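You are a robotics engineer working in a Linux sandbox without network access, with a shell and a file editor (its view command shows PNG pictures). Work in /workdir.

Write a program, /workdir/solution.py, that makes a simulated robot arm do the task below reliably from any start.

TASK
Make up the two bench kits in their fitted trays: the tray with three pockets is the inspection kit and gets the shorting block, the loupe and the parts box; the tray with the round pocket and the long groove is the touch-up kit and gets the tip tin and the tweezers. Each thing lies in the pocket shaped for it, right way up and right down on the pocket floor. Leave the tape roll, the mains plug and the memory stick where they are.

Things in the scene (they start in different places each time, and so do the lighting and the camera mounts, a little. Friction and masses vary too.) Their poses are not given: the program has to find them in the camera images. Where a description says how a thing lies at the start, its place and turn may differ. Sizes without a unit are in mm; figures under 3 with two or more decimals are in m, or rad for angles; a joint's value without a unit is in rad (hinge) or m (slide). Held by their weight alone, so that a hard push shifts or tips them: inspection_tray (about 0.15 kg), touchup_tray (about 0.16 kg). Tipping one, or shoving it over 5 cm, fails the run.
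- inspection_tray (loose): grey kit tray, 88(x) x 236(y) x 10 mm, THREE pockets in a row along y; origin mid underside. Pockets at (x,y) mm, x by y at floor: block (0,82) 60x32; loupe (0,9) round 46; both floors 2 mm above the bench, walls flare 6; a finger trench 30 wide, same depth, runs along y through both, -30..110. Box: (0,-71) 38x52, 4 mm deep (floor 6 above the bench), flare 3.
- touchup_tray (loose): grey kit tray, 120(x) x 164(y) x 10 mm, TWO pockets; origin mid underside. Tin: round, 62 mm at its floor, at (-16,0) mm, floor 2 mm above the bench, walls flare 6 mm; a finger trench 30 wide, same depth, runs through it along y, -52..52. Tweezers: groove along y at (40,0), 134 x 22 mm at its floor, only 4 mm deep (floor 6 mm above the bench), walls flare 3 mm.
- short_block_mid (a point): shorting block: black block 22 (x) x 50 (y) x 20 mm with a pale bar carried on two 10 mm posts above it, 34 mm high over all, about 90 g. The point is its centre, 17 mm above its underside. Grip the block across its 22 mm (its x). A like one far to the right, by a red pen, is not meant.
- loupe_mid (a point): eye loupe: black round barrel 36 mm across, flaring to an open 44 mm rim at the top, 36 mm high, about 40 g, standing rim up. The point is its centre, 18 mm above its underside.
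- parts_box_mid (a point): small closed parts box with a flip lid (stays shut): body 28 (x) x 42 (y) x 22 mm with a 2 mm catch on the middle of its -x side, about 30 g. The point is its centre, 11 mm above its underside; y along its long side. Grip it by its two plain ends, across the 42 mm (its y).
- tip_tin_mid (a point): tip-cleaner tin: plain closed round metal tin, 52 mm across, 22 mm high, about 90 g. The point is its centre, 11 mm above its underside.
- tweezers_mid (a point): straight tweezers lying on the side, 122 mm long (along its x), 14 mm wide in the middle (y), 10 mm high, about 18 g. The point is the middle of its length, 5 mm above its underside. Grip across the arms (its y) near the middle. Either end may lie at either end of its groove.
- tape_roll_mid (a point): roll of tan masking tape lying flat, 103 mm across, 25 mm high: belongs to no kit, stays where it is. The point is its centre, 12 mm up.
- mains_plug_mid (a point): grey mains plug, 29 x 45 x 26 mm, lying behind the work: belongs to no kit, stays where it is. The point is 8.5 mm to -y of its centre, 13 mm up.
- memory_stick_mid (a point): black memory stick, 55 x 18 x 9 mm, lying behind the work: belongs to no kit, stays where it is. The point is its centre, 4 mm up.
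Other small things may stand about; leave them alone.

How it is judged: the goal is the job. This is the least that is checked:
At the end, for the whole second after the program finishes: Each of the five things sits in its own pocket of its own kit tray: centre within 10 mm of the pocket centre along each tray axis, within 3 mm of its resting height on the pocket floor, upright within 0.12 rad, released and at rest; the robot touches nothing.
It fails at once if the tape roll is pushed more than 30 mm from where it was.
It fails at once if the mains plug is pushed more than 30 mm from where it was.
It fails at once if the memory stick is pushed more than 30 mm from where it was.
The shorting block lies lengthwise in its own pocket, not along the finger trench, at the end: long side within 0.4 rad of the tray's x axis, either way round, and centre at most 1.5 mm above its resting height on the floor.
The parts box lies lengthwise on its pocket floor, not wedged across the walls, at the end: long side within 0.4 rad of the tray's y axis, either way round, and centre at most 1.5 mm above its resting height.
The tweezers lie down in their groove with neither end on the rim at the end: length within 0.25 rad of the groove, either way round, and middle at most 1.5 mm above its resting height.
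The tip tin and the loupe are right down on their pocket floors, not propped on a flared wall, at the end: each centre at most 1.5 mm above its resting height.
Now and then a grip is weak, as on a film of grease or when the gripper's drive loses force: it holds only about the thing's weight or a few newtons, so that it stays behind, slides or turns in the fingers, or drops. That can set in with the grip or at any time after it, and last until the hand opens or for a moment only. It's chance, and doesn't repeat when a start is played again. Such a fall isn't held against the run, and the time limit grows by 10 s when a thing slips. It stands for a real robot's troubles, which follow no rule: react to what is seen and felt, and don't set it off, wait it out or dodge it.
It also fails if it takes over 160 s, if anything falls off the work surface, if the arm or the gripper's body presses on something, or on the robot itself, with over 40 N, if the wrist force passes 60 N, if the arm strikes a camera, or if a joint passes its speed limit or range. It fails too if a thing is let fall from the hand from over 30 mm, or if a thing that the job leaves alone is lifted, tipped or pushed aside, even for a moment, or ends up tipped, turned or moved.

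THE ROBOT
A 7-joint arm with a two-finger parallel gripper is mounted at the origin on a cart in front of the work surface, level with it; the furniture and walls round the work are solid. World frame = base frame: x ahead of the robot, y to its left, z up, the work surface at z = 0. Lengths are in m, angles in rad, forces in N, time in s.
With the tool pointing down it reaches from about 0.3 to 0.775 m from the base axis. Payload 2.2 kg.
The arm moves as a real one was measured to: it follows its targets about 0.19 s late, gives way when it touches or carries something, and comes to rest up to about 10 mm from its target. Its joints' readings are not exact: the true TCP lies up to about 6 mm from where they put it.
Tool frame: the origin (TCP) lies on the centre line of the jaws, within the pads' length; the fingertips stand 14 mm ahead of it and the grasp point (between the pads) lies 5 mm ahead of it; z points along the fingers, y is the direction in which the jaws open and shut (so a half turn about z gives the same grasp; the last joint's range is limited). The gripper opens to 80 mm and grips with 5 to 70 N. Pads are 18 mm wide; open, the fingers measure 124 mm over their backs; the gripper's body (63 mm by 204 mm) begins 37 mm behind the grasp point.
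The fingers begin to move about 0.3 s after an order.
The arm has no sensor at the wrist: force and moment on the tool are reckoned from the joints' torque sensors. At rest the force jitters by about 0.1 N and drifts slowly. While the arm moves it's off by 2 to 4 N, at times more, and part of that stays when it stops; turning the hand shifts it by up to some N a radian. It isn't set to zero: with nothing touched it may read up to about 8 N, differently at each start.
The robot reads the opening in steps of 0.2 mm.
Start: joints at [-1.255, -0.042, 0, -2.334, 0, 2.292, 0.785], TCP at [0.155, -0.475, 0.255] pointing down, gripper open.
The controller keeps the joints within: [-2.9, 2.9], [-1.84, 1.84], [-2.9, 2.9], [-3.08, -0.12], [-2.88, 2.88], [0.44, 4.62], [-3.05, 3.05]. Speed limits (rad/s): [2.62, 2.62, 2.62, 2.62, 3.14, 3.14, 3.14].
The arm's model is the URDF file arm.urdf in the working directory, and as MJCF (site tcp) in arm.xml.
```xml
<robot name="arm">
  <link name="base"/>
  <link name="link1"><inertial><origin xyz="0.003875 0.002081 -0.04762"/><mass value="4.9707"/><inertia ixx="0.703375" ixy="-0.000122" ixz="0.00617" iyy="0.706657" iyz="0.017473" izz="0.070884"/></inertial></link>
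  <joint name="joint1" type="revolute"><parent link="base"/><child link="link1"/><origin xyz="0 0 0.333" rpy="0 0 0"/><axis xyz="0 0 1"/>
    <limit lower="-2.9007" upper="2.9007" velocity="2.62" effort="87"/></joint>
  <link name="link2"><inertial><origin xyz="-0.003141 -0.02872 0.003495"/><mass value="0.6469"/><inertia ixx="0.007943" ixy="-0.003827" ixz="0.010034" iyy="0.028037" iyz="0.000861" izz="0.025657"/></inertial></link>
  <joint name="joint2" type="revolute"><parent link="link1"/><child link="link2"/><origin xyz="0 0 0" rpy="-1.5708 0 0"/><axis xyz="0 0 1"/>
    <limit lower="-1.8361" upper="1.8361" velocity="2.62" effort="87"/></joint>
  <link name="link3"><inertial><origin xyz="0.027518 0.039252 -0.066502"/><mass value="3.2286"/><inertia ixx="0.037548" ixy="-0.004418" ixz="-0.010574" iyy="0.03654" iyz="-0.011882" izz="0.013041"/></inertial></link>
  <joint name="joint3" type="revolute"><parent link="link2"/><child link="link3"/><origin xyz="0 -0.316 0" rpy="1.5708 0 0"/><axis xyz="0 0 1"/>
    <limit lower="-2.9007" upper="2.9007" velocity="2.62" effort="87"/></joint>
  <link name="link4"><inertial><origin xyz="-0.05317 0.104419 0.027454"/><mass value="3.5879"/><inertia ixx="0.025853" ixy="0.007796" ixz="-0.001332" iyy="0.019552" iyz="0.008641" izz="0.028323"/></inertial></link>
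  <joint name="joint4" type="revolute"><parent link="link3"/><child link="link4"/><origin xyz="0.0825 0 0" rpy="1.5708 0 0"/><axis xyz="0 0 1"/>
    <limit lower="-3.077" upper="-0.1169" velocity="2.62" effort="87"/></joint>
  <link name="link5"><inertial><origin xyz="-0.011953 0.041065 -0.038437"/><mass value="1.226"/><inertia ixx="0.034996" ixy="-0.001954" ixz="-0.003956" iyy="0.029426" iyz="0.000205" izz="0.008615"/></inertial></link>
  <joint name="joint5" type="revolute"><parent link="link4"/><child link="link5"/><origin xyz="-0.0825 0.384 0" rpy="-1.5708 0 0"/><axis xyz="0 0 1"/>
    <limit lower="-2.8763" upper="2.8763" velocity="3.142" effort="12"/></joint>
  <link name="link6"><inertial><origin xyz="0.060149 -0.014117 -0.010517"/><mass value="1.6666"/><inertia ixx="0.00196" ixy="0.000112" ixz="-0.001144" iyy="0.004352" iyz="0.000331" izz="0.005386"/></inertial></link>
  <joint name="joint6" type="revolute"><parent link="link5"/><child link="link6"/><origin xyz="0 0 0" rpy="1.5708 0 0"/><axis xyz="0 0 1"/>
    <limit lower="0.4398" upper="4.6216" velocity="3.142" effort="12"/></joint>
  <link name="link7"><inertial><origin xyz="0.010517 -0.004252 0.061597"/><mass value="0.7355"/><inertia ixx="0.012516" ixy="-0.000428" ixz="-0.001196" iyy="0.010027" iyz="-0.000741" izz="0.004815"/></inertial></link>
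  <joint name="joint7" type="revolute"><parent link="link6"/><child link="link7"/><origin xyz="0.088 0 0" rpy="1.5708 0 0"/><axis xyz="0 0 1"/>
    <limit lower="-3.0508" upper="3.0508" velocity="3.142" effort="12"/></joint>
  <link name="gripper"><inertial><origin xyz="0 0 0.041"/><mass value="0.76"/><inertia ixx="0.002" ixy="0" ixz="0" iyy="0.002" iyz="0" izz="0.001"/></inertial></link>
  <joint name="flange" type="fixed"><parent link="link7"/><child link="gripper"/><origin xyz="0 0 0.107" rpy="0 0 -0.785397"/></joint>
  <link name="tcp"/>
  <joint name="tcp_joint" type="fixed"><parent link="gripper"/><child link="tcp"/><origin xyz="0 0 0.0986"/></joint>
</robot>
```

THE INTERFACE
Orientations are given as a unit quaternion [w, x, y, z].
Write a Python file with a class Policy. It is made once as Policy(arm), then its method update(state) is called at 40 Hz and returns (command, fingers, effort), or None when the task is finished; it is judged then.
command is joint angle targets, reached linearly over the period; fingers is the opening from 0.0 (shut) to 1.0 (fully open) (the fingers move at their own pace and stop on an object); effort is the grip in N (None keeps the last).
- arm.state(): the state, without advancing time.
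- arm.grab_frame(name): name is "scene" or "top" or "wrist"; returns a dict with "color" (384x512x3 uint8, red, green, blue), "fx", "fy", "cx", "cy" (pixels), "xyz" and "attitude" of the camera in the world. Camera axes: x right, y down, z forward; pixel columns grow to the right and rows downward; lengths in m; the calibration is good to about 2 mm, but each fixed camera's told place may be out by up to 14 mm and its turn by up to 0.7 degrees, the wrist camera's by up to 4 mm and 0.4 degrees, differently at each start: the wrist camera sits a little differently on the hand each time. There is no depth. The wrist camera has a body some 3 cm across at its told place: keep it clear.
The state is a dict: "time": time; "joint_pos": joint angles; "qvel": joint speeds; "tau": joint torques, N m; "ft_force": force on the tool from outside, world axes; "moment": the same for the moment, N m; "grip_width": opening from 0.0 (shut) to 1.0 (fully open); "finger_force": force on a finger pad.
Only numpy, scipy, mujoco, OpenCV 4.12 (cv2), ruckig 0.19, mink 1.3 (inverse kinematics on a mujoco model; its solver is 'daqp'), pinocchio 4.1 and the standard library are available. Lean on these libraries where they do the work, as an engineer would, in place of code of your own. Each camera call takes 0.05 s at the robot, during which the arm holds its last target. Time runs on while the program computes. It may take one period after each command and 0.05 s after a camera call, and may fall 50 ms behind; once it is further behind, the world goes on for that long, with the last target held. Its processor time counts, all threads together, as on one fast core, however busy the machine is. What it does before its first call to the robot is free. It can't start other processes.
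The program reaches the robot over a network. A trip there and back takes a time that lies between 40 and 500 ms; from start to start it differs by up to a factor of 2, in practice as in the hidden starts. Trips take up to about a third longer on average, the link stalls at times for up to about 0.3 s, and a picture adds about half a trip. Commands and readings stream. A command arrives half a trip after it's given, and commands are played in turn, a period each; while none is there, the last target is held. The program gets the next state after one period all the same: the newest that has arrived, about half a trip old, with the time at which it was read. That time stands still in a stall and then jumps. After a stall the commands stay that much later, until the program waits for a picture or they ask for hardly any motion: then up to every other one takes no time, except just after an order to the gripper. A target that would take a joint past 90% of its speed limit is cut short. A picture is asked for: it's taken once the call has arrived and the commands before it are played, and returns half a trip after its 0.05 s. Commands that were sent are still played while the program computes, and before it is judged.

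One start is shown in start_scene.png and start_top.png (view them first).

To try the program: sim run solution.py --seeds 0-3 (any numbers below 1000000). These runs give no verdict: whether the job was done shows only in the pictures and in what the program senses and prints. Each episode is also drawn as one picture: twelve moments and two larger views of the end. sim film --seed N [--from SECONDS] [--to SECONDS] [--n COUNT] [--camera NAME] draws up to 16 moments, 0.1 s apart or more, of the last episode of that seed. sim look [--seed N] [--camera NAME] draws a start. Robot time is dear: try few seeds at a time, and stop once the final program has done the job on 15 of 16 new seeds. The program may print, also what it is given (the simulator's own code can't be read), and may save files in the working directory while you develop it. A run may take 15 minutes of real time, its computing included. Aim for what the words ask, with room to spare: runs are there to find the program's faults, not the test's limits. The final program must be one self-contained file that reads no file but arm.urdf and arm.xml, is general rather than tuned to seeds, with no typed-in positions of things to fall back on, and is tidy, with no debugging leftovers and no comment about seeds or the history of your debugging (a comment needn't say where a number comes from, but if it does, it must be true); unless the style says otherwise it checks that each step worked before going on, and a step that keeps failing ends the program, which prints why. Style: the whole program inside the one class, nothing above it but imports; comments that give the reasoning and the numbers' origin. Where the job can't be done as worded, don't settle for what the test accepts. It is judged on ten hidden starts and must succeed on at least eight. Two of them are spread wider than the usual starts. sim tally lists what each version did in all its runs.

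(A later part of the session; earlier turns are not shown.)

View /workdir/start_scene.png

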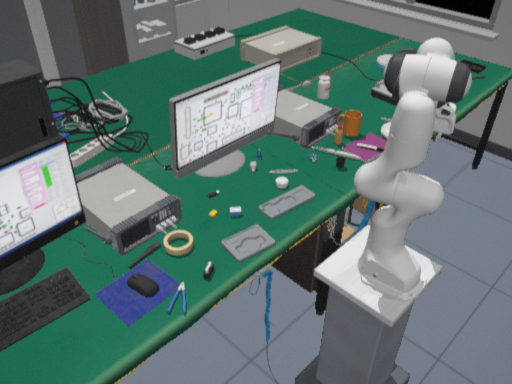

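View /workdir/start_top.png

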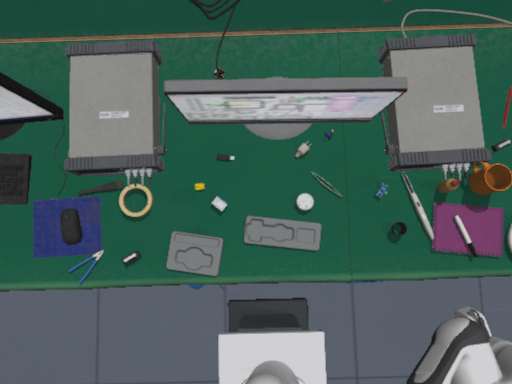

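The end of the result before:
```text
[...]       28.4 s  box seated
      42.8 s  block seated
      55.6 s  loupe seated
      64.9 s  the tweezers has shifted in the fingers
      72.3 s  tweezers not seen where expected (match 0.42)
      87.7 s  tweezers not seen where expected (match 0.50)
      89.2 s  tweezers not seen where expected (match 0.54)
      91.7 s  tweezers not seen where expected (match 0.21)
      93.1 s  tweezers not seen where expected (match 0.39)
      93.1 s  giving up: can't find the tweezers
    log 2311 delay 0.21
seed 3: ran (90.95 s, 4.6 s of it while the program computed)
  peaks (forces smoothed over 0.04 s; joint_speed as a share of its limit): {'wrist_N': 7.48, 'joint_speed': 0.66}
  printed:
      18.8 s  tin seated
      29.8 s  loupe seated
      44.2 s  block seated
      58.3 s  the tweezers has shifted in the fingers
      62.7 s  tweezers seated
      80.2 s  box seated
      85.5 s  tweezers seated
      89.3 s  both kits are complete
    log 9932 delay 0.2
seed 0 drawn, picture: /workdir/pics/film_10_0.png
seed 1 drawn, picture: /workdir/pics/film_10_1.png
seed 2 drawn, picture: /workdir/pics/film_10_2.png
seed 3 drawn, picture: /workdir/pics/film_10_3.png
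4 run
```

```bash
cd /workdir; for k in 1194 2570 2311 9932; do grep fingers runs/$k.txt | grep fit | sort -k12 | awk '{print}' | grep -E "\] 0\.[89]|\] 1\.0" | head -1; done; for k in 2570 2311 9932; do echo == $k; grep -v "fit . fingers" runs/$k.txt; done; tail -12 runs/1194.txt
```

```text
   3.6   fit 2 fingers [-3.6 -2.   3.   5.6  1.1  0. ] 0.94 d [ 0.4 -0.   0.5  5.6  1.1  0. ]
   3.4   fit 2 fingers [-3.1  2.1  2.6  4.   0.8  0. ] 0.93 d [-0.1  0.1  0.1  4.   0.8  0. ]
   3.5   fit 2 fingers [-4.7 -1.1  1.5 -2.  -0.4  0. ] 0.9 d [-0.7 -0.1 -1.  -2.  -0.4  0. ]
   3.5   fit 2 fingers [-1.2 -0.8  3.4  2.8  0.7  0. ] 0.9 d [-1.2  0.2 -1.6  2.8  0.7  0. ]
== 2570
   0.3   fit 1 inspection [ 418.4 -102.4    0.   199.6    0.     0. ] 1.0 d [ 0.4 -0.4  0.  -9.8  0.   0. ]
   0.3   fit 1 touchup [431.4 143.    0.  -16.5   0.    0. ] 1.0 d [ -0.6   1.    0.  -16.5   0.    0. ]
   3.8   fit 3 inspection [ 435.3 -122.7   -0.1  202.7    0.     0. ] 1.0 d [-1.1  0.8 -0.1  3.1  0.   0. ]
   5.6   fit 4 touchup [448.1 128.9  -0.2 -13.1   0.    0. ] 1.0 d [-1.2  0.8 -0.2  3.3  0.   0. ]
   7.6   fit 5 tweezers [  583.1  -132.8    -1.5 -1089.7     0.      0. ] 1.0 d [ 0.  -0.1 -1.3 19.4  0.   0. ]
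   7.6   fit 5 tweezers [ 583.2 -132.7   -0.3 2029.7    0.     0. ] 0.79 d [ 0.1 -0.1 -0.2 -2.8  0.   0. ]
   7.6 PICK tweezers 0.0 [   0.     0.     0.     0.     9.    10.2   89.3 1000. ] 32
  11.0  picked True 12.8 25.0 err [-0.2  0.2  1.1] [ 0.3  0.  -4.6  0.9 -1.7 -3.5]
  13.5   fit 6 touchup [446.3 125.   -1.2 -12.5   0.    0. ] 0.97 d [-1.8 -3.9 -1.   0.6  0.   0. ]
  13.5   fit 6 tweezers [-1.   0.  -5.8  0.9 -1.7 -0.1] 0.89 d [-1.3  0.  -1.3  0.   0.   3.4]
  15.7  letgo err [-0.8  0.1  0.3] F [-2.3 -3.8 -0.2] 12.8 26.1
  17.7   fit 7 touchup [450.6 125.1  -1.  -10.8   0.    0. ] 0.98 d [4.2 0.1 0.2 1.8 0.  0. ]
  17.7   fit 7 tweezers [  489.5   125.3     3.5 -1594.9     0.      0. ] 0.78 d [ -0.    0.7  -4.  -12.5   0.    0. ]
  17.7   fit 7 tweezers [ 489.7  125.1    7.2 1519.2    0.     0. ] 0.71 d [  0.1   0.5  -0.3 -40.    0.    0. ]
  17.7 POCKET tweezers [   0.6    1.1   -1.4 3128.3   -0.     0. ] True
  17.7 >> tweezers seated
  20.1   fit 8 tin [  372.3  -324.2    -1.6 -1570.8     0.      0. ] 0.97 d [-0.5  1.6 -1.4  0.   0.   0. ]
  20.1 PICK tin 0.0 [   0.     0.     0.     0.     9.    45.2 1000.  1000. ] 70
  23.5  picked True 51.6 25.0 err [0.5 0.9 0.2] [  0.9   0.  -10.2   0.4  -2.8  -4.4]
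  24.1 >> the tin slipped out of the hand
  24.3  letgo err [-0.7 -2.8 -0. ] F [-1.  -3.7 -1. ] 1.0 0.0
  26.3   fit 9 tin [  368.   -323.7    -1.7 -1570.5     0.      0. ] 0.97 d [-0.4  0.3 -1.5  0.   0.   0. ]
  26.3 PICK tin 0.0 [   0.     0.     0.     0.     9.    44.8 1000.  1000. ] 70
  29.6  picked True 51.6 25.0 err [-0.5 -0.3  0.1] [ -0.2   0.  -10.1   0.5   0.4  -0.7]
  32.6   fit 10 touchup [450.9 128.   -0.5 -10.8   0.    0. ] 1.0 d [ 0.3  2.8  0.5 -0.   0.   0. ]
  32.6   fit 10 tin [ -1.2   0.1  -9.7   0.5   0.4 -26.9] 1.0 d [ -0.9   0.1   0.4   0.    0.  -26.2]
  35.1  letgo err [0.6 0.8 1.1] F [0.7 0.2 1.2] 51.6 25.0
  37.1   fit 11 touchup [451.4 128.   -0.5 -11.    0.    0. ] 1.0 d [ 0.5  0.  -0.  -0.2  0.   0. ]
  37.1   fit 11 tin [437.  129.    2.2 -10.5   0.    0. ] 0.71 d [1.5 0.1 1.6 0.  0.  0. ]
  37.1 POCKET tin [ 1.6  0.9  0.8  0.5 -0.   0. ] True
  37.1 >> tin seated
  38.7   fit 12 box [505.1 260.3   1.    9.3   0.    0. ] 0.73 d [-0.  -0.2  1.2  9.3  0.   0. ]
  38.7 PICK box 0.5 [   0.     0.     0.     0.     5.     8.2   51.  1000. ] 52
  41.5  picked True 42.2 25.0 err [-0.1  0.2  0.8] [ 0.1  0.  -8.8  2.7 -1.3 -0.5]
  44.6   fit 13 inspection [ 432.1 -124.1    0.1  199.9    0.     0. ] 0.85 d [-3.2 -1.4  0.3 -2.8  0.   0. ]
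  44.6   fit 13 box [-0.1  0.1 -8.3  2.7 -1.3 62.7] 0.84 d [-0.1  0.1  0.4  0.   0.  63.2]
  46.9  letgo err [ 1.5 -0.7  2.7] F [2.  1.5 1.2] 42.2 25.0
  48.9   fit 14 inspection [ 432.  -124.4   -0.7  201.8    0.     0. ] 1.0 d [-0.1 -0.4 -0.9  1.9  0.   0. ]
  48.9   fit 14 box [ 448.4 -194.6    5.2  191.2    0.     0. ] 0.97 d [-1.3 -0.2 -1.6 -8.9  0.   0. ]
  48.9 POCKET box [  2.   -1.   -0.  -10.6  -0.    0. ] True
  48.9 >> box seated
  51.8   fit 15 loupe [  402.    407.9    -0.  -1570.8     0.      0. ] 1.0 d [ 0.7 -0.4  0.1  0.   0.   0. ]
  51.8 PICK loupe 0.0 [1832.6    0.     0.     0.     9.    25.1   59.1 1000. ] 61
  54.6  picked True 34.5 24.5 err [ 0.4 -0.9  0.9] [   -0.2     0.     -9.9 -1831.9    -0.1    -0.2]
  58.0   fit 16 inspection [ 433.9 -122.8   -0.5  202.9    0.     0. ] 0.96 d [1.9 1.6 0.3 1.1 0.  0. ]
  58.0   fit 16 loupe [   -0.5     0.2    -9.6 -1831.9    -0.1   -12. ] 1.0 d [ -0.3   0.2   0.3   0.    0.  -11.7]
  60.7  letgo err [1.6 0.8 2.1] F [-0.5  1.3 -0.3] 34.5 25.8
  62.7   fit 17 inspection [ 436.  -124.5   -0.4  157.2    0.     0. ] 0.96 d [  2.1  -1.7   0.1 -45.7   0.    0. ]
  62.7   fit 17 loupe [  434.3  -112.8     1.8 -1365.3     0.      0. ] 1.0 d [0.5 0.4 0.1 0.  0.  0. ]
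  62.7 POCKET loupe [    0.1     2.8     0.2 -1522.5    -0.      0. ] True
  62.7 >> loupe seated
  64.6   fit 18 block [ 688.9 -135.9   -1.  1341.9    0.     0. ] 0.82 d [ 0.3  0.5 -0.9 32.9  0.   0. ]
  64.6 PICK block 2.5 [   0.  -400.  -450.    12.     5.    14.1   13.6   57.4] 74
  68.9  picked True 22.0 24.3 err [1.  0.6 0.7] [ -9.2   0.   -7.3   0.7   0.2 457. ]
  69.5 >> the block slipped out of the hand
  69.6  letgo err [  0.4   0.3 -10.2] F [-2.   1.5  0.4] 1.6 0.0
  72.3   fit 19 block [ 677.4 -124.7   -1.3  859.5    0.     0. ] 0.83 d [ 1.5  0.5 -1.2 11.3  0.   0. ]
  72.3 PICK block 0.4 [   0.     0.  -225.     0.     9.    18.    12.9 1000. ] 40
  76.1  picked True 21.7 24.9 err [1.  0.9 0.4] [ -5.5   0.   -8.6   1.3  -0.8 231.9]
  78.7   fit 20 inspection [ 437.9 -123.3   -0.3  155.5    0.     0. ] 1.0 d [ 1.8  1.2  0.1 -1.7  0.   0. ]
  78.7   fit 20 block [ -6.6  -0.1  -7.7   1.3  -0.8 245. ] 0.84 d [-1.1 -0.1  0.9  0.   0.  13.1]
  81.5  letgo err [0.9 0.7 0.1] F [1.2 0.5 0.2] 21.7 24.9
  84.2   fit 21 inspection [ 437.9 -123.2   -1.   157.1    0.     0. ] 0.96 d [-0.   0.1 -0.7  1.5  0.   0. ]
  84.2   fit 21 block [425.6 -42.2   0.2 150.9   0.    0. ] 0.85 d [-0.5 -0.7  0.4 -3.1  0.   0. ]
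  84.2 POCKET block [ 0.5 -0.1 -0.8 -6.1 -0.   0. ] True
  84.2 >> block seated
  85.6   fit 22 inspection [ 436.6 -124.6   -0.3  156.5    0.     0. ] 1.0 d [-1.3 -1.4  0.7 -0.5  0.   0. ]
  85.6   fit 22 box [ 450.1 -196.     6.   147.5    0.     0. ] 0.88 d [ 1.7  0.6  0.8 56.3  0.   0. ]
  85.6 POCKET box [ 2.2 -1.6  0.3 -9.1 -0.   0. ] True
  85.6   fit 22 inspection [ 436.6 -124.6   -0.2  156.6    0.     0. ] 1.0 d [ 0.  -0.   0.1  0.   0.   0. ]
  85.6   fit 22 block [424.6 -40.9  -1.1 141.    0.    0. ] 0.87 d [-1.   1.4 -1.4 -9.9  0.   0. ]
  85.6 POCKET block [  1.2   2.6  -2.9 -15.5  -0.    0. ] True
  85.6   fit 22 inspection [ 436.6 -124.6   -0.2  156.5    0.     0. ] 1.0 d [ 0.  0.  0. -0.  0.  0.]
  85.6   fit 22 loupe [  434.5  -112.6     1.5 -1365.3     0.      0. ] 0.79 d [ 0.2  0.3 -0.4  0.   0.   0. ]
  85.6 POCKET loupe [   -0.2     3.2    -0.4 -1521.8    -0.      0. ] True
  87.6   fit 23 touchup [451.9 128.7  -0.2 -11.2   0.    0. ] 1.0 d [ 0.5  0.7  0.3 -0.2  0.   0. ]
  87.6   fit 23 tweezers [  490.7   127.      1.9 -1597.9     0.      0. ] 0.71 d [ 1.2 -2.3 -1.7 -3.   0.   0. ]
  87.6   fit 23 tweezers [ 490.7  125.4    2.6 1524.7    0.     0. ] 0.72 d [  1.2  -4.   -0.9 -22.    0.    0. ]
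  87.6 POCKET tweezers [ -2.8   1.2  -3.2 -34.9  -0.    0. ] True
  87.6   fit 23 touchup [451.9 128.7  -0.2 -11.2   0.    0. ] 1.0 d [0. 0. 0. 0. 0. 0.]
  87.6   fit 23 tin [437.2 129.6   2.6 -10.5   0.    0. ] 0.69 d [0.2 0.6 0.4 0.  0.  0. ]
  87.6 POCKET tin [ 1.3  0.8  0.8  0.7 -0.   0. ] True
  87.6 >> both kits are complete
== 2311
   0.3   fit 1 inspection [ 452.6   58.2    0.  -182.2    0.     0. ] 1.0 d [ 0.6  2.2  0.  27.2  0.   0. ]
   0.3   fit 1 touchup [ 591.1  -54.     0.  -189.9    0.     0. ] 1.0 d [ 3.1  0.   0.  19.5  0.   0. ]
   4.0   fit 3 touchup [ 586.1  -59.     0.2 -153.8    0.     0. ] 1.0 d [1.  1.  0.2 6.1 0.  0. ]
   5.6   fit 4 inspection [ 449.6   53.1   -0.2 -138.7    0.     0. ] 1.0 d [ 0.   0.9 -0.2 13.5  0.   0. ]
   7.3   fit 5 tin [  557.4   214.6    -1.1 -1570.8     0.      0. ] 1.0 d [ 0.2 -0.4 -1.1  0.   0.   0. ]
   7.3 PICK tin 0.0 [1570.8    0.     0.     0.     9.    26.1   39.6 1000. ] 70
  10.1  picked True 51.6 25.0 err [ 0.5 -1.1  1. ] [   -0.5     0.    -11.  -1571.     -0.7     0.1]
  12.5   fit 6 touchup [ 584.8  -58.6    0.3 -153.1    0.     0. ] 1.0 d [-1.4  0.4  0.1  0.7  0.   0. ]
  12.5   fit 6 tin [   -1.5     0.    -10.6 -1571.     -0.7   -27.7] 0.95 d [ -1.    0.    0.4   0.    0.  -27.8]
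  14.0  letgo err [ 0.  -0.4  0.9] F [ 0.1  0.1 -5.6] 51.6 25.0
  16.0   fit 7 touchup [ 585.3  -58.8    0.2 -153.3    0.     0. ] 1.0 d [ 0.5 -0.2 -0.1 -0.2  0.   0. ]
  16.0   fit 7 tin [  568.5   -56.6     0.  -1726.4     0.      0. ] 0.85 d [-0.5  0.  -1.1  0.   0.   0. ]
  16.0 POCKET tin [   -0.9    -0.3    -2.1 -1573.2    -0.      0. ] True
  16.0 >> tin seated
  18.0   fit 8 box [ 390.2  264.9   -1.  -257.5    0.     0. ] 1.0 d [-0.7 -0.2 -1.   4.3  0.   0. ]
  18.0 PICK box 0.0 [   0.    0.    0.    0.    9.   43. 1000. 1000.] 60
  21.6  picked True 42.2 25.0 err [ 0.1 -0.  -0.1] [-0.1  0.  -7.9 -1.9  0.9  0. ]
  24.0   fit 9 inspection [ 446.3   52.4    0.1 -140.4    0.     0. ] 0.88 d [-3.3 -0.7  0.3 -1.7  0.   0. ]
  24.0   fit 9 box [-1.3  0.2 -6.2 -1.9  0.9 70.1] 0.83 d [-1.2  0.2  1.8  0.   0.  70.1]
  26.4  letgo err [1.  0.1 1. ] F [-2.  -0.8 -5. ] 42.2 25.0
  28.4   fit 10 inspection [ 446.6   52.1   -0.3 -138.8    0.     0. ] 0.85 d [ 0.3 -0.3 -0.4  1.6  0.   0. ]
  28.4   fit 10 box [ 435.8  -18.2    2.6 -139.1    0.     0. ] 0.79 d [-1.6 -0.4 -2.5  1.7  0.   0. ]
  28.4 POCKET box [-0.9 -0.1 -3.1 -0.3 -0.   0. ] True
  28.4 >> box seated
  30.6   fit 11 block [ 560.5 -337.5   -0.5  160.3    0.     0. ] 0.89 d [-0.5 -0.7 -0.5 -1.5  0.   0. ]
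  30.6 PICK block 0.2 [ 0.   0.   0.   4.   9.  19.2 12.9 75. ] 48
  34.2  picked True 21.7 25.0 err [ 1.3  0.4 -0.1] [-1.4  0.  -8.9 -0.7  0.1  2.1]
  38.1   fit 12 inspection [ 450.1   53.9   -0.9 -135.     0.     0. ] 1.0 d [ 3.5  1.8 -0.6  3.8  0.   0. ]
  38.1   fit 12 block [-3.  -0.  -9.3 -0.7  0.1 10.5] 0.82 d [-1.6 -0.  -0.4  0.   0.   8.4]
  40.8  letgo err [0.8 0.4 1.7] F [-1.6  1.1 -3.4] 21.7 25.0
  42.8   fit 13 inspection [ 450.3   53.8   -1.4 -135.6    0.     0. ] 1.0 d [ 0.2 -0.1 -0.6 -0.6  0.   0. ]
  42.8   fit 13 block [ 462.   135.4    0.5 -132.6    0.     0. ] 0.95 d [-1.9 -0.1 -0.3  2.7  0.   0. ]
  42.8 POCKET block [ 0.5  0.4 -0.   3.  -0.   0. ] True
  42.8 >> block seated
  45.2   fit 14 loupe [  584.1  -195.7    -0.1 -1570.8     0.      0. ] 1.0 d [ 0.2 -0.9 -0.1  0.   0.   0. ]
  45.2 PICK loupe 0.0 [ 785.4    0.     0.     0.     9.     9.7   83.2 1000. ] 61
  48.4  picked True 34.6 26.7 err [-0.   0.3  1.1] [   0.2    0.   -10.1 -785.2   -1.9   -0.9]
  50.9   fit 15 inspection [ 448.4   52.6   -0.5 -136.9    0.     0. ] 0.95 d [-2.  -1.2  0.9 -1.3  0.   0. ]
  50.9   fit 15 loupe [  -0.2   -0.    -9.4 -785.2   -1.9  -14.9] 0.97 d [ -0.4  -0.    0.6   0.    0.  -14. ]
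  53.6  letgo err [ 0.7 -0.2  1.8] F [-0.6 -0.2 -4.9] 34.6 27.2
  55.6   fit 16 inspection [ 449.    53.    -0.3 -136.2    0.     0. ] 0.96 d [0.7 0.4 0.2 0.7 0.  0. ]
  55.6   fit 16 loupe [  450.     60.2     1.7 -1183.2     0.      0. ] 0.96 d [-0.3  0.9  0.4  0.   0.   0. ]
  55.6 POCKET loupe [   -0.     -1.8     0.  -1047.     -0.      0. ] True
  55.6 >> loupe seated
  57.8   fit 17 tweezers [ 695.4  -88.1   -2.7 1501.6    0.     0. ] 0.89 d [ 0.5  0.8 -2.7 -7.4  0.   0. ]
  57.8   fit 17 tweezers [ 696.   -79.2   -2.4 4643.5    0.     0. ] 0.99 d [ 1.1  9.7 -2.4 -7.   0.   0. ]
  57.8 PICK tweezers 5.9 [3141.6 -800.  -450.     0.     9.     6.1   15.6    3.3] 69
  62.6  picked True 12.2 25.4 err [ 8.  -3.7  2.5] [  -10.6     0.     -4.1 -3141.3    10.    462.2]
  64.9   fit 18 touchup [ 584.3  -59.5   -0.7 -153.5    0.     0. ] 0.89 d [-0.9 -0.6 -0.9 -0.2  0.   0. ]
  64.9   fit 18 tweezers [  -15.3    -0.3    -3.7 -3141.3    10.    455.4] 0.57 d [-4.7 -0.3  0.4  0.   0.  -6.8]
  64.9 >> the tweezers has shifted in the fingers
  69.2  letgo err [-0.9 -1.3  1.6] F [-0.3 -1.4 -3.9] 12.2 25.6
  72.3   fit 19 touchup [ 583.6  -61.2   -0.4 -148.5    0.     0. ] 1.0 d [-0.8 -1.8  0.3  5.   0.   0. ]
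  72.3   fit 19 tweezers [ 623.   -50.5    4.5 1209.6    0.     0. ] 0.42 d [ 0.1  0.4 -0.4  0.1  0.   0. ]
  72.3   fit 19 tweezers [ 624.4  -52.1    5.1 4353.5    0.     0. ] 0.37 d [ 1.5 -1.2  0.2  2.3  0.   0. ]
  72.3 >> tweezers not seen where expected (match 0.42)
  73.7   fit 20 touchup [ 583.9  -61.5   -0.7 -150.5    0.     0. ] 1.0 d [ 0.3 -0.2 -0.4 -2.   0.   0. ]
  73.7   fit 20 tweezers [ 625.8  -58.1    5.  1554.8    0.     0. ] 0.64 d [ -0.1  -0.2   0.1 -11.9   0.    0. ]
  73.7   fit 20 tweezers [ 624.6  -52.     6.2 4647.4    0.     0. ] 0.7 d [ -1.3   5.9   1.3 -60.8   0.    0. ]
  73.7 POCKET tweezers [   15.5     1.2     0.9 -3056.1    -0.      0. ] False
  73.7 PICK tweezers 3.0 [3141.6 -800.     0.    -4.     9.    10.2   62.9    5.4] 77
  79.9  picked True 13.5 25.7 err [ 3.2 -0.8  2.8] [  -1.9    0.    -6.3 3141.2    6.9    3. ]
  83.3   fit 21 touchup [ 584.2  -61.1   -0.9 -151.3    0.     0. ] 0.18 d [ 0.3  0.3 -0.1 -0.8  0.   0. ]
  83.3   fit 21 tweezers [  -5.2    0.8   -6.  3141.2    6.9  -17.8] 0.42 d [ -3.3   0.8   0.3   0.    0.  -20.8]
  85.6  letgo err [-0.1  0.2  3.1] F [-1.8 -1.7 -3.4] 13.3 24.2
  87.7   fit 22 touchup [ 584.1  -61.4   -0.7 -151.8    0.     0. ] 0.2 d [ 0.2  0.   0.  -1.3  0.   0. ]
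  87.7   fit 22 tweezers [ 641.5  -57.6    6.  1186.9    0.     0. ] 0.5 d [  2.2   1.6  -3.2 -14.7   0.    0. ]
  87.7   fit 22 tweezers [ 640.1  -58.1    9.2 4319.4    0.     0. ] 0.38 d [  0.8   1.1   0.1 -23.9   0.    0. ]
  87.7 >> tweezers not seen where expected (match 0.50)
  89.2   fit 23 touchup [ 585.2  -61.2   -0.6 -149.9    0.     0. ] 0.24 d [1.3 0.3 0.1 0.6 0.  0. ]
  89.2   fit 23 tweezers [ 644.1  -59.6    9.1 1158.3    0.     0. ] 0.54 d [-0.2  1.7 -0.1 28.   0.   0. ]
  89.2   fit 23 tweezers [ 647.2  -61.3    9.2 4248.7    0.     0. ] 0.32 d [  2.9  -0.    0.1 -23.3   0.    0. ]
  89.2 >> tweezers not seen where expected (match 0.54)
  91.7   fit 24 tweezers [  310.9  -401.7     0.  -1324.1     0.      0. ] 0.21 d [ -2.7  -2.   -0.  -10.5   0.    0. ]
  91.7   fit 24 tweezers [ 311.9 -401.    -0.3 1784.6    0.     0. ] 0.16 d [ -1.7  -1.3  -0.3 -43.3   0.    0. ]
  91.7 >> tweezers not seen where expected (match 0.21)
  93.1   fit 25 tweezers [  296.7  -362.     -0.3 -1540.      0.      0. ] 0.29 d [ 3.1 -3.3 -0.3 30.8  0.   0. ]
  93.1   fit 25 tweezers [ 290.  -357.7    0.2 1639.5    0.     0. ] 0.39 d [-3.6  0.9  0.2 68.7  0.   0. ]
  93.1 >> tweezers not seen where expected (match 0.39)
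  93.1 >> giving up: can't find the tweezers
== 9932
   0.3   fit 1 inspection [453.2 -65.9   0.   30.    0.    0. ] 1.0 d [-0.8  0.1  0.  30.   0.   0. ]
   0.3   fit 1 touchup [ 460.5  192.4    0.  -120.6    0.     0. ] 1.0 d [  0.5   2.4   0.  -15.8   0.    0. ]
   4.0   fit 3 inspection [461.4 -55.2   0.1  55.    0.    0. ] 1.0 d [-0.8 -1.3  0.1 -4.9  0.   0. ]
   5.8   fit 4 touchup [ 467.2  206.4    0.4 -112.8    0.     0. ] 1.0 d [ 0.7 -1.   0.4  7.8  0.   0. ]
   7.9   fit 5 tin [  624.5  -133.     -0.6 -1570.8     0.      0. ] 1.0 d [-0.5  0.3 -0.9  0.   0.   0. ]
   7.9 PICK tin 0.0 [1570.8    0.     0.     0.     9.    17.1   48.5 1000. ] 70
  11.2  picked True 51.6 25.0 err [0.3 0.1 1.4] [   -0.3     0.    -11.4 -1570.1    -3.8     2.6]
  14.0   fit 6 touchup [ 466.9  206.     0.1 -113.4    0.     0. ] 0.97 d [-0.3 -0.4 -0.3 -0.6  0.   0. ]
  14.0   fit 6 tin [   -1.1    -0.2   -11.1 -1570.1    -3.8   -26.3] 0.91 d [ -0.8  -0.2   0.3   0.    0.  -28.8]
  16.8  letgo err [ 0.5 -1.   0.9] F [-1.6 -0.3  0.4] 51.6 25.0
  18.8   fit 7 touchup [ 467.   206.    -0.  -112.4    0.     0. ] 1.0 d [ 0.1 -0.  -0.2  1.   0.   0. ]
  18.8   fit 7 tin [  451.5   207.1     0.5 -1684.4     0.      0. ] 0.86 d [-0.1  0.2 -0.6  0.   0.   0. ]
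  18.8 POCKET tin [    0.5    -0.7    -1.5 -1572.     -0.      0. ] True
  18.8 >> tin seated
  20.8   fit 8 loupe [  557.5   -80.6     0.1 -1570.8     0.      0. ] 1.0 d [-0.4 -0.9 -0.2  0.   0.   0. ]
  20.8 PICK loupe 0.0 [1570.8    0.     0.     0.     9.    35.5 1000.  1000. ] 61
  24.2  picked True 34.3 31.1 err [0.5 0.1 0.4] [   -0.6     0.     -9.4 -1570.5    -2.6     1.8]
  26.2   fit 9 inspection [460.6 -55.3  -0.8  57.    0.    0. ] 0.99 d [-0.7 -0.1 -0.8  2.   0.   0. ]
  26.2   fit 9 loupe [   -0.9     0.     -9.1 -1570.5    -2.6   -10.8] 1.0 d [ -0.3   0.    0.3   0.    0.  -12.6]
  27.8  letgo err [ 1.4 -0.3  2.5] F [ 0.2 -1.   1.1] 34.3 30.1
  29.8   fit 10 inspection [461.2 -55.4  -0.5  56.3   0.    0. ] 0.99 d [ 0.6 -0.1  0.3 -0.7  0.   0. ]
  29.8   fit 10 loupe [  461.1   -45.2     1.9 -1515.3     0.      0. ] 1.0 d [-0.5 -0.6  0.1  0.   0.   0. ]
  29.8 POCKET loupe [    0.5     1.2     0.4 -1571.6    -0.      0. ] True
  29.8 >> loupe seated
  32.6   fit 11 block [ 507.4  470.6   -0.8 -106.6    0.     0. ] 0.85 d [ -0.    0.9  -1.1 -44.8   0.    0. ]
  32.6 PICK block 1.2 [   0.     0.     0.     0.     9.     7.4    9.2 1000. ] 40
  36.4  picked True 21.7 25.0 err [ 0.7 -0.1  0.7] [-0.7  0.  -9.7  1.  -0.   0.5]
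  39.5   fit 12 inspection [462.8 -54.1  -0.6  57.4   0.    0. ] 1.0 d [ 1.6  1.3 -0.2  1.1  0.   0. ]
  39.5   fit 12 block [-2.3 -0.1 -8.9  1.  -0.  34.4] 0.81 d [-1.6 -0.1  0.8  0.   0.  33.9]
  42.2  letgo err [0.4 0.  0.7] F [-0.1 -1.9  0.3] 21.7 25.0
  44.2   fit 13 inspection [462.9 -53.9  -1.2  55.5   0.    0. ] 1.0 d [ 0.2  0.2 -0.5 -1.9  0.   0. ]
  44.2   fit 13 block [458.3  27.8   0.4  53.8   0.    0. ] 0.86 d [-0.1  0.   0.3 -2.9  0.   0. ]
  44.2 POCKET block [-0.1 -0.1 -0.4 -1.7 -0.   0. ] True
  44.2 >> block seated
  46.1   fit 14 tweezers [ 641.7  251.    -0.3 -673.7    0.     0. ] 0.73 d [ 0.9 -0.6 -0.5 16.4  0.   0. ]
  46.1   fit 14 tweezers [ 639.8  252.    -1.7 2446.2    0.     0. ] 0.96 d [-0.9  0.5 -1.9 -5.2  0.   0. ]
  46.1 PICK tweezers 2.6 [3141.6 -800.     0.     0.     9.    30.5    9.9   22.6] 69
  53.2  picked True 12.6 24.9 err [6.  0.4 1.1] [  -0.1    0.    -4.6 3140.7  -12.2   -2.9]
  58.3   fit 15 touchup [ 465.9  205.1   -0.5 -112.2    0.     0. ] 1.0 d [-1.1 -0.9 -0.5  0.2  0.   0. ]
  58.3   fit 15 tweezers [  -3.1   -0.1   -4.2 3140.7  -12.2   53.6] 0.95 d [-3.1 -0.1  0.4  0.   0.  56.4]
  58.3 >> the tweezers has shifted in the fingers
  60.4  letgo err [0.3 0.1 0.8] F [-0.5 -1.9 -0.9] 12.4 25.0
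  62.7   fit 16 touchup [ 465.9  205.1   -0.4 -113.5    0.     0. ] 1.0 d [ 0.   0.   0.1 -1.3  0.   0. ]
  62.7   fit 16 tweezers [  506.    201.      4.4 -1667.9     0.      0. ] 0.91 d [ 0.1  2.3 -4.5 16.8  0.   0. ]
  62.7   fit 16 tweezers [ 504.8  190.3    7.1 1465.3    0.     0. ] 0.75 d [-1.1 -8.4 -1.9  8.4  0.   0. ]
  62.7 POCKET tweezers [    0.5    -0.3    -1.2 -3125.2    -0.      0. ] True
  62.7 >> tweezers seated
  65.6   fit 17 box [ 528.5 -370.4   -3.1 1338.8    0.     0. ] 0.78 d [ 1.6 -0.3 -3.3 29.8  0.   0. ]
  65.6 PICK box 2.4 [   0.  -150.  -450.    12.     5.     7.4   11.6   60.9] 80
  72.0  picked True 42.5 24.7 err [1.4 0.5 1.2] [ -8.9   0.   -7.   -1.    5.6 458. ]
  74.7   fit 18 inspection [459.3 -57.   -0.9  52.4   0.    0. ] 1.0 d [-3.6 -3.1  0.2 -3.2  0.   0. ]
  74.7   fit 18 box [ -8.6  -0.3  -4.4  -1.    5.6 589.2] 0.44 d [  0.3  -0.3   2.6   0.    0.  131.2]
  77.2  letgo err [1.6 1.3 1.6] F [0.6 0.2 1.5] 42.5 25.2
  80.2   fit 19 inspection [459.  -57.3  -1.3  62.4   0.    0. ] 1.0 d [-0.3 -0.2 -0.3 10.   0.   0. ]
  80.2   fit 19 box [ 467.7 -127.     6.    70.3    0.     0. ] 1.0 d [ 1.1 -0.4  1.3 14.6  0.   0. ]
  80.2 POCKET box [ 4.4  0.9  1.2  8.  -0.   0. ] True
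  80.2 >> box seated
  81.6   fit 20 inspection [461.5 -54.9  -0.1  63.7   0.    0. ] 1.0 d [2.5 2.4 1.2 1.3 0.  0. ]
  81.6   fit 20 box [ 470.2 -125.5    6.1   69.3    0.     0. ] 0.79 d [ 0.5 -0.5  0.1 -1.   0.   0. ]
  81.6 POCKET box [ 4.2 -0.   0.1  5.6 -0.   0. ] True
  81.6   fit 20 inspection [461.6 -54.8   0.1  63.7   0.    0. ] 1.0 d [ 0.1  0.1  0.2 -0.   0.   0. ]
  81.6   fit 20 block [456.9  29.4  -0.6  51.2   0.    0. ] 0.71 d [-1.4  1.6 -1.  -2.7  0.   0. ]
  81.6 POCKET block [  0.7   2.3  -2.7 -12.5  -0.    0. ] True
  81.6   fit 20 inspection [461.6 -54.8   0.2  63.6   0.    0. ] 1.0 d [-0.  0.  0. -0.  0.  0.]
  81.6   fit 20 loupe [  461.    -44.5     1.3 -1515.3     0.      0. ] 0.94 d [-0.2  0.7 -0.6  0.   0.   0. ]
  81.6 POCKET loupe [    0.1     1.3    -0.9 -1578.9    -0.      0. ] True
  83.6   fit 21 touchup [ 467.3  207.     0.2 -113.7    0.     0. ] 1.0 d [ 1.4  1.9  0.7 -0.1  0.   0. ]
  83.6   fit 21 tweezers [  492.4   210.9     4.6 -1759.4     0.      0. ] 0.1 d [ 0.4 -0.1  0.2 -5.8  0.   0. ]
  83.6   fit 21 tweezers [ 492.6  211.6    6.3 1375.4    0.     0. ] 0.17 d [  0.6   0.6   1.9 -12.6   0.    0. ]
  83.6   fit 21 touchup [ 467.3  207.     0.3 -113.7    0.     0. ] 1.0 d [ 0.   0.   0.1 -0.   0.   0. ]
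  83.6   fit 21 tin [  452.6   208.1     1.9 -1684.4     0.      0. ] 1.0 d [ 1.1 -1.   1.4  0.   0.   0. ]
  83.6 POCKET tin [    1.3    -0.6    -0.4 -1570.8    -0.      0. ] True
  85.5   fit 22 touchup [ 466.5  204.5    0.  -110.9    0.     0. ] 0.83 d [-0.7 -2.5 -0.3  2.8  0.   0. ]
  85.5   fit 22 tweezers [  505.6   202.2     3.  -1663.3     0.      0. ] 0.96 d [-0.4  1.1 -1.4  4.6  0.   0. ]
  85.5   fit 22 tweezers [ 505.8  202.2    3.4 1482.8    0.     0. ] 0.87 d [-0.2  1.2 -1.   9.2  0.   0. ]
  85.5 POCKET tweezers [    2.      0.9    -3.  -3123.2    -0.      0. ] True
  85.5 >> tweezers seated
  87.0   fit 23 touchup [ 467.3  207.     0.3 -113.6    0.     0. ] 1.0 d [ 0.7  2.5  0.3 -2.7  0.   0. ]
  87.0   fit 23 tweezers [  490.9   209.6     3.3 -1762.1     0.      0. ] 0.12 d [ -0.7  -0.5   0.3 -13.1   0.    0. ]
  87.0   fit 23 tweezers [ 491.4  213.3    3.3 1348.5    0.     0. ] 0.16 d [ -0.2   3.1   0.2 -44.1   0.    0. ]
  87.0   fit 23 touchup [ 467.3  207.     0.3 -113.6    0.     0. ] 1.0 d [ 0.   0.   0.  -0.1  0.   0. ]
  87.0   fit 23 tin [  452.7   208.      2.1 -1684.4     0.      0. ] 1.0 d [ 0.  -0.1  0.2  0.   0.   0. ]
  87.0 POCKET tin [    1.4    -0.6    -0.3 -1570.8    -0.      0. ] True
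  89.3   fit 24 inspection [461.6 -54.8   0.1  63.8   0.    0. ] 1.0 d [ 0.1  0.  -0.   0.2  0.   0. ]
  89.3   fit 24 box [ 470.2 -125.7    5.6   69.7    0.     0. ] 0.75 d [-0.1 -0.2 -0.5  0.4  0.   0. ]
  89.3 POCKET box [ 4.  -0.3 -0.6  5.9 -0.   0. ] True
  89.3   fit 24 inspection [461.6 -54.8   0.1  63.9   0.    0. ] 1.0 d [ 0.  0. -0.  0.  0.  0.]
  89.3   fit 24 block [456.8  29.4  -0.6  51.7   0.    0. ] 0.82 d [-0.1 -0.  -0.   0.6  0.   0. ]
  89.3 POCKET block [  0.6   2.3  -2.8 -12.2  -0.    0. ] True
  89.3   fit 24 inspection [461.6 -54.8   0.1  63.9   0.    0. ] 1.0 d [-0.  -0.  -0.   0.1  0.   0. ]
  89.3   fit 24 loupe [  461.1   -44.5     1.6 -1515.3     0.      0. ] 1.0 d [ 0.2 -0.   0.3  0.   0.   0. ]
  89.3 POCKET loupe [    0.2     1.3    -0.6 -1579.2    -0.      0. ] True
  89.3 >> both kits are complete
  85.3 POCKET block [  -2.1    0.5   -2.7 3118.1   -0.     0. ] True
  85.3   fit 23 inspection [ 557.   230.5    0.8 -171.6    0.     0. ] 0.99 d [-0. -0.  0.  0.  0.  0.]
  85.3   fit 23 loupe [  557.4   237.8     2.  -1743.9     0.      0. ] 0.62 d [ 0.1 -0.7 -0.5  0.   0.   0. ]
  85.3 POCKET loupe [   -0.9    -1.8    -0.8 -1572.3    -0.      0. ] True
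  87.2   fit 24 touchup [481.3 -11.5   0.3 107.9   0.    0. ] 1.0 d [ 0.  -0.  -0.  -0.4  0.   0. ]
  87.2   fit 24 tweezers [  518.3    -4.      2.3 -1445.      0.      0. ] 0.67 d [ 0.7  0.8 -0.6 31.1  0.   0. ]
  87.2   fit 24 tweezers [ 520.6   -7.6    3.  1652.3    0.     0. ] 0.68 d [  3.   -2.9   0.  -13.3   0.    0. ]
  87.2 POCKET tweezers [ -0.4   0.4  -3.3 -26.5  -0.    0. ] True
  87.2   fit 24 touchup [481.3 -11.5   0.3 108.1   0.    0. ] 1.0 d [-0.  -0.  -0.   0.1  0.   0. ]
  87.2   fit 24 tin [ 467.7  -13.8    3.6 -409.8    0.     0. ] 0.82 d [0.3 0.  0.6 0.  0.  0. ]
  87.2 POCKET tin [   2.2   -0.8    1.4 -517.8   -0.     0. ] True
  87.2 >> both kits are complete
```

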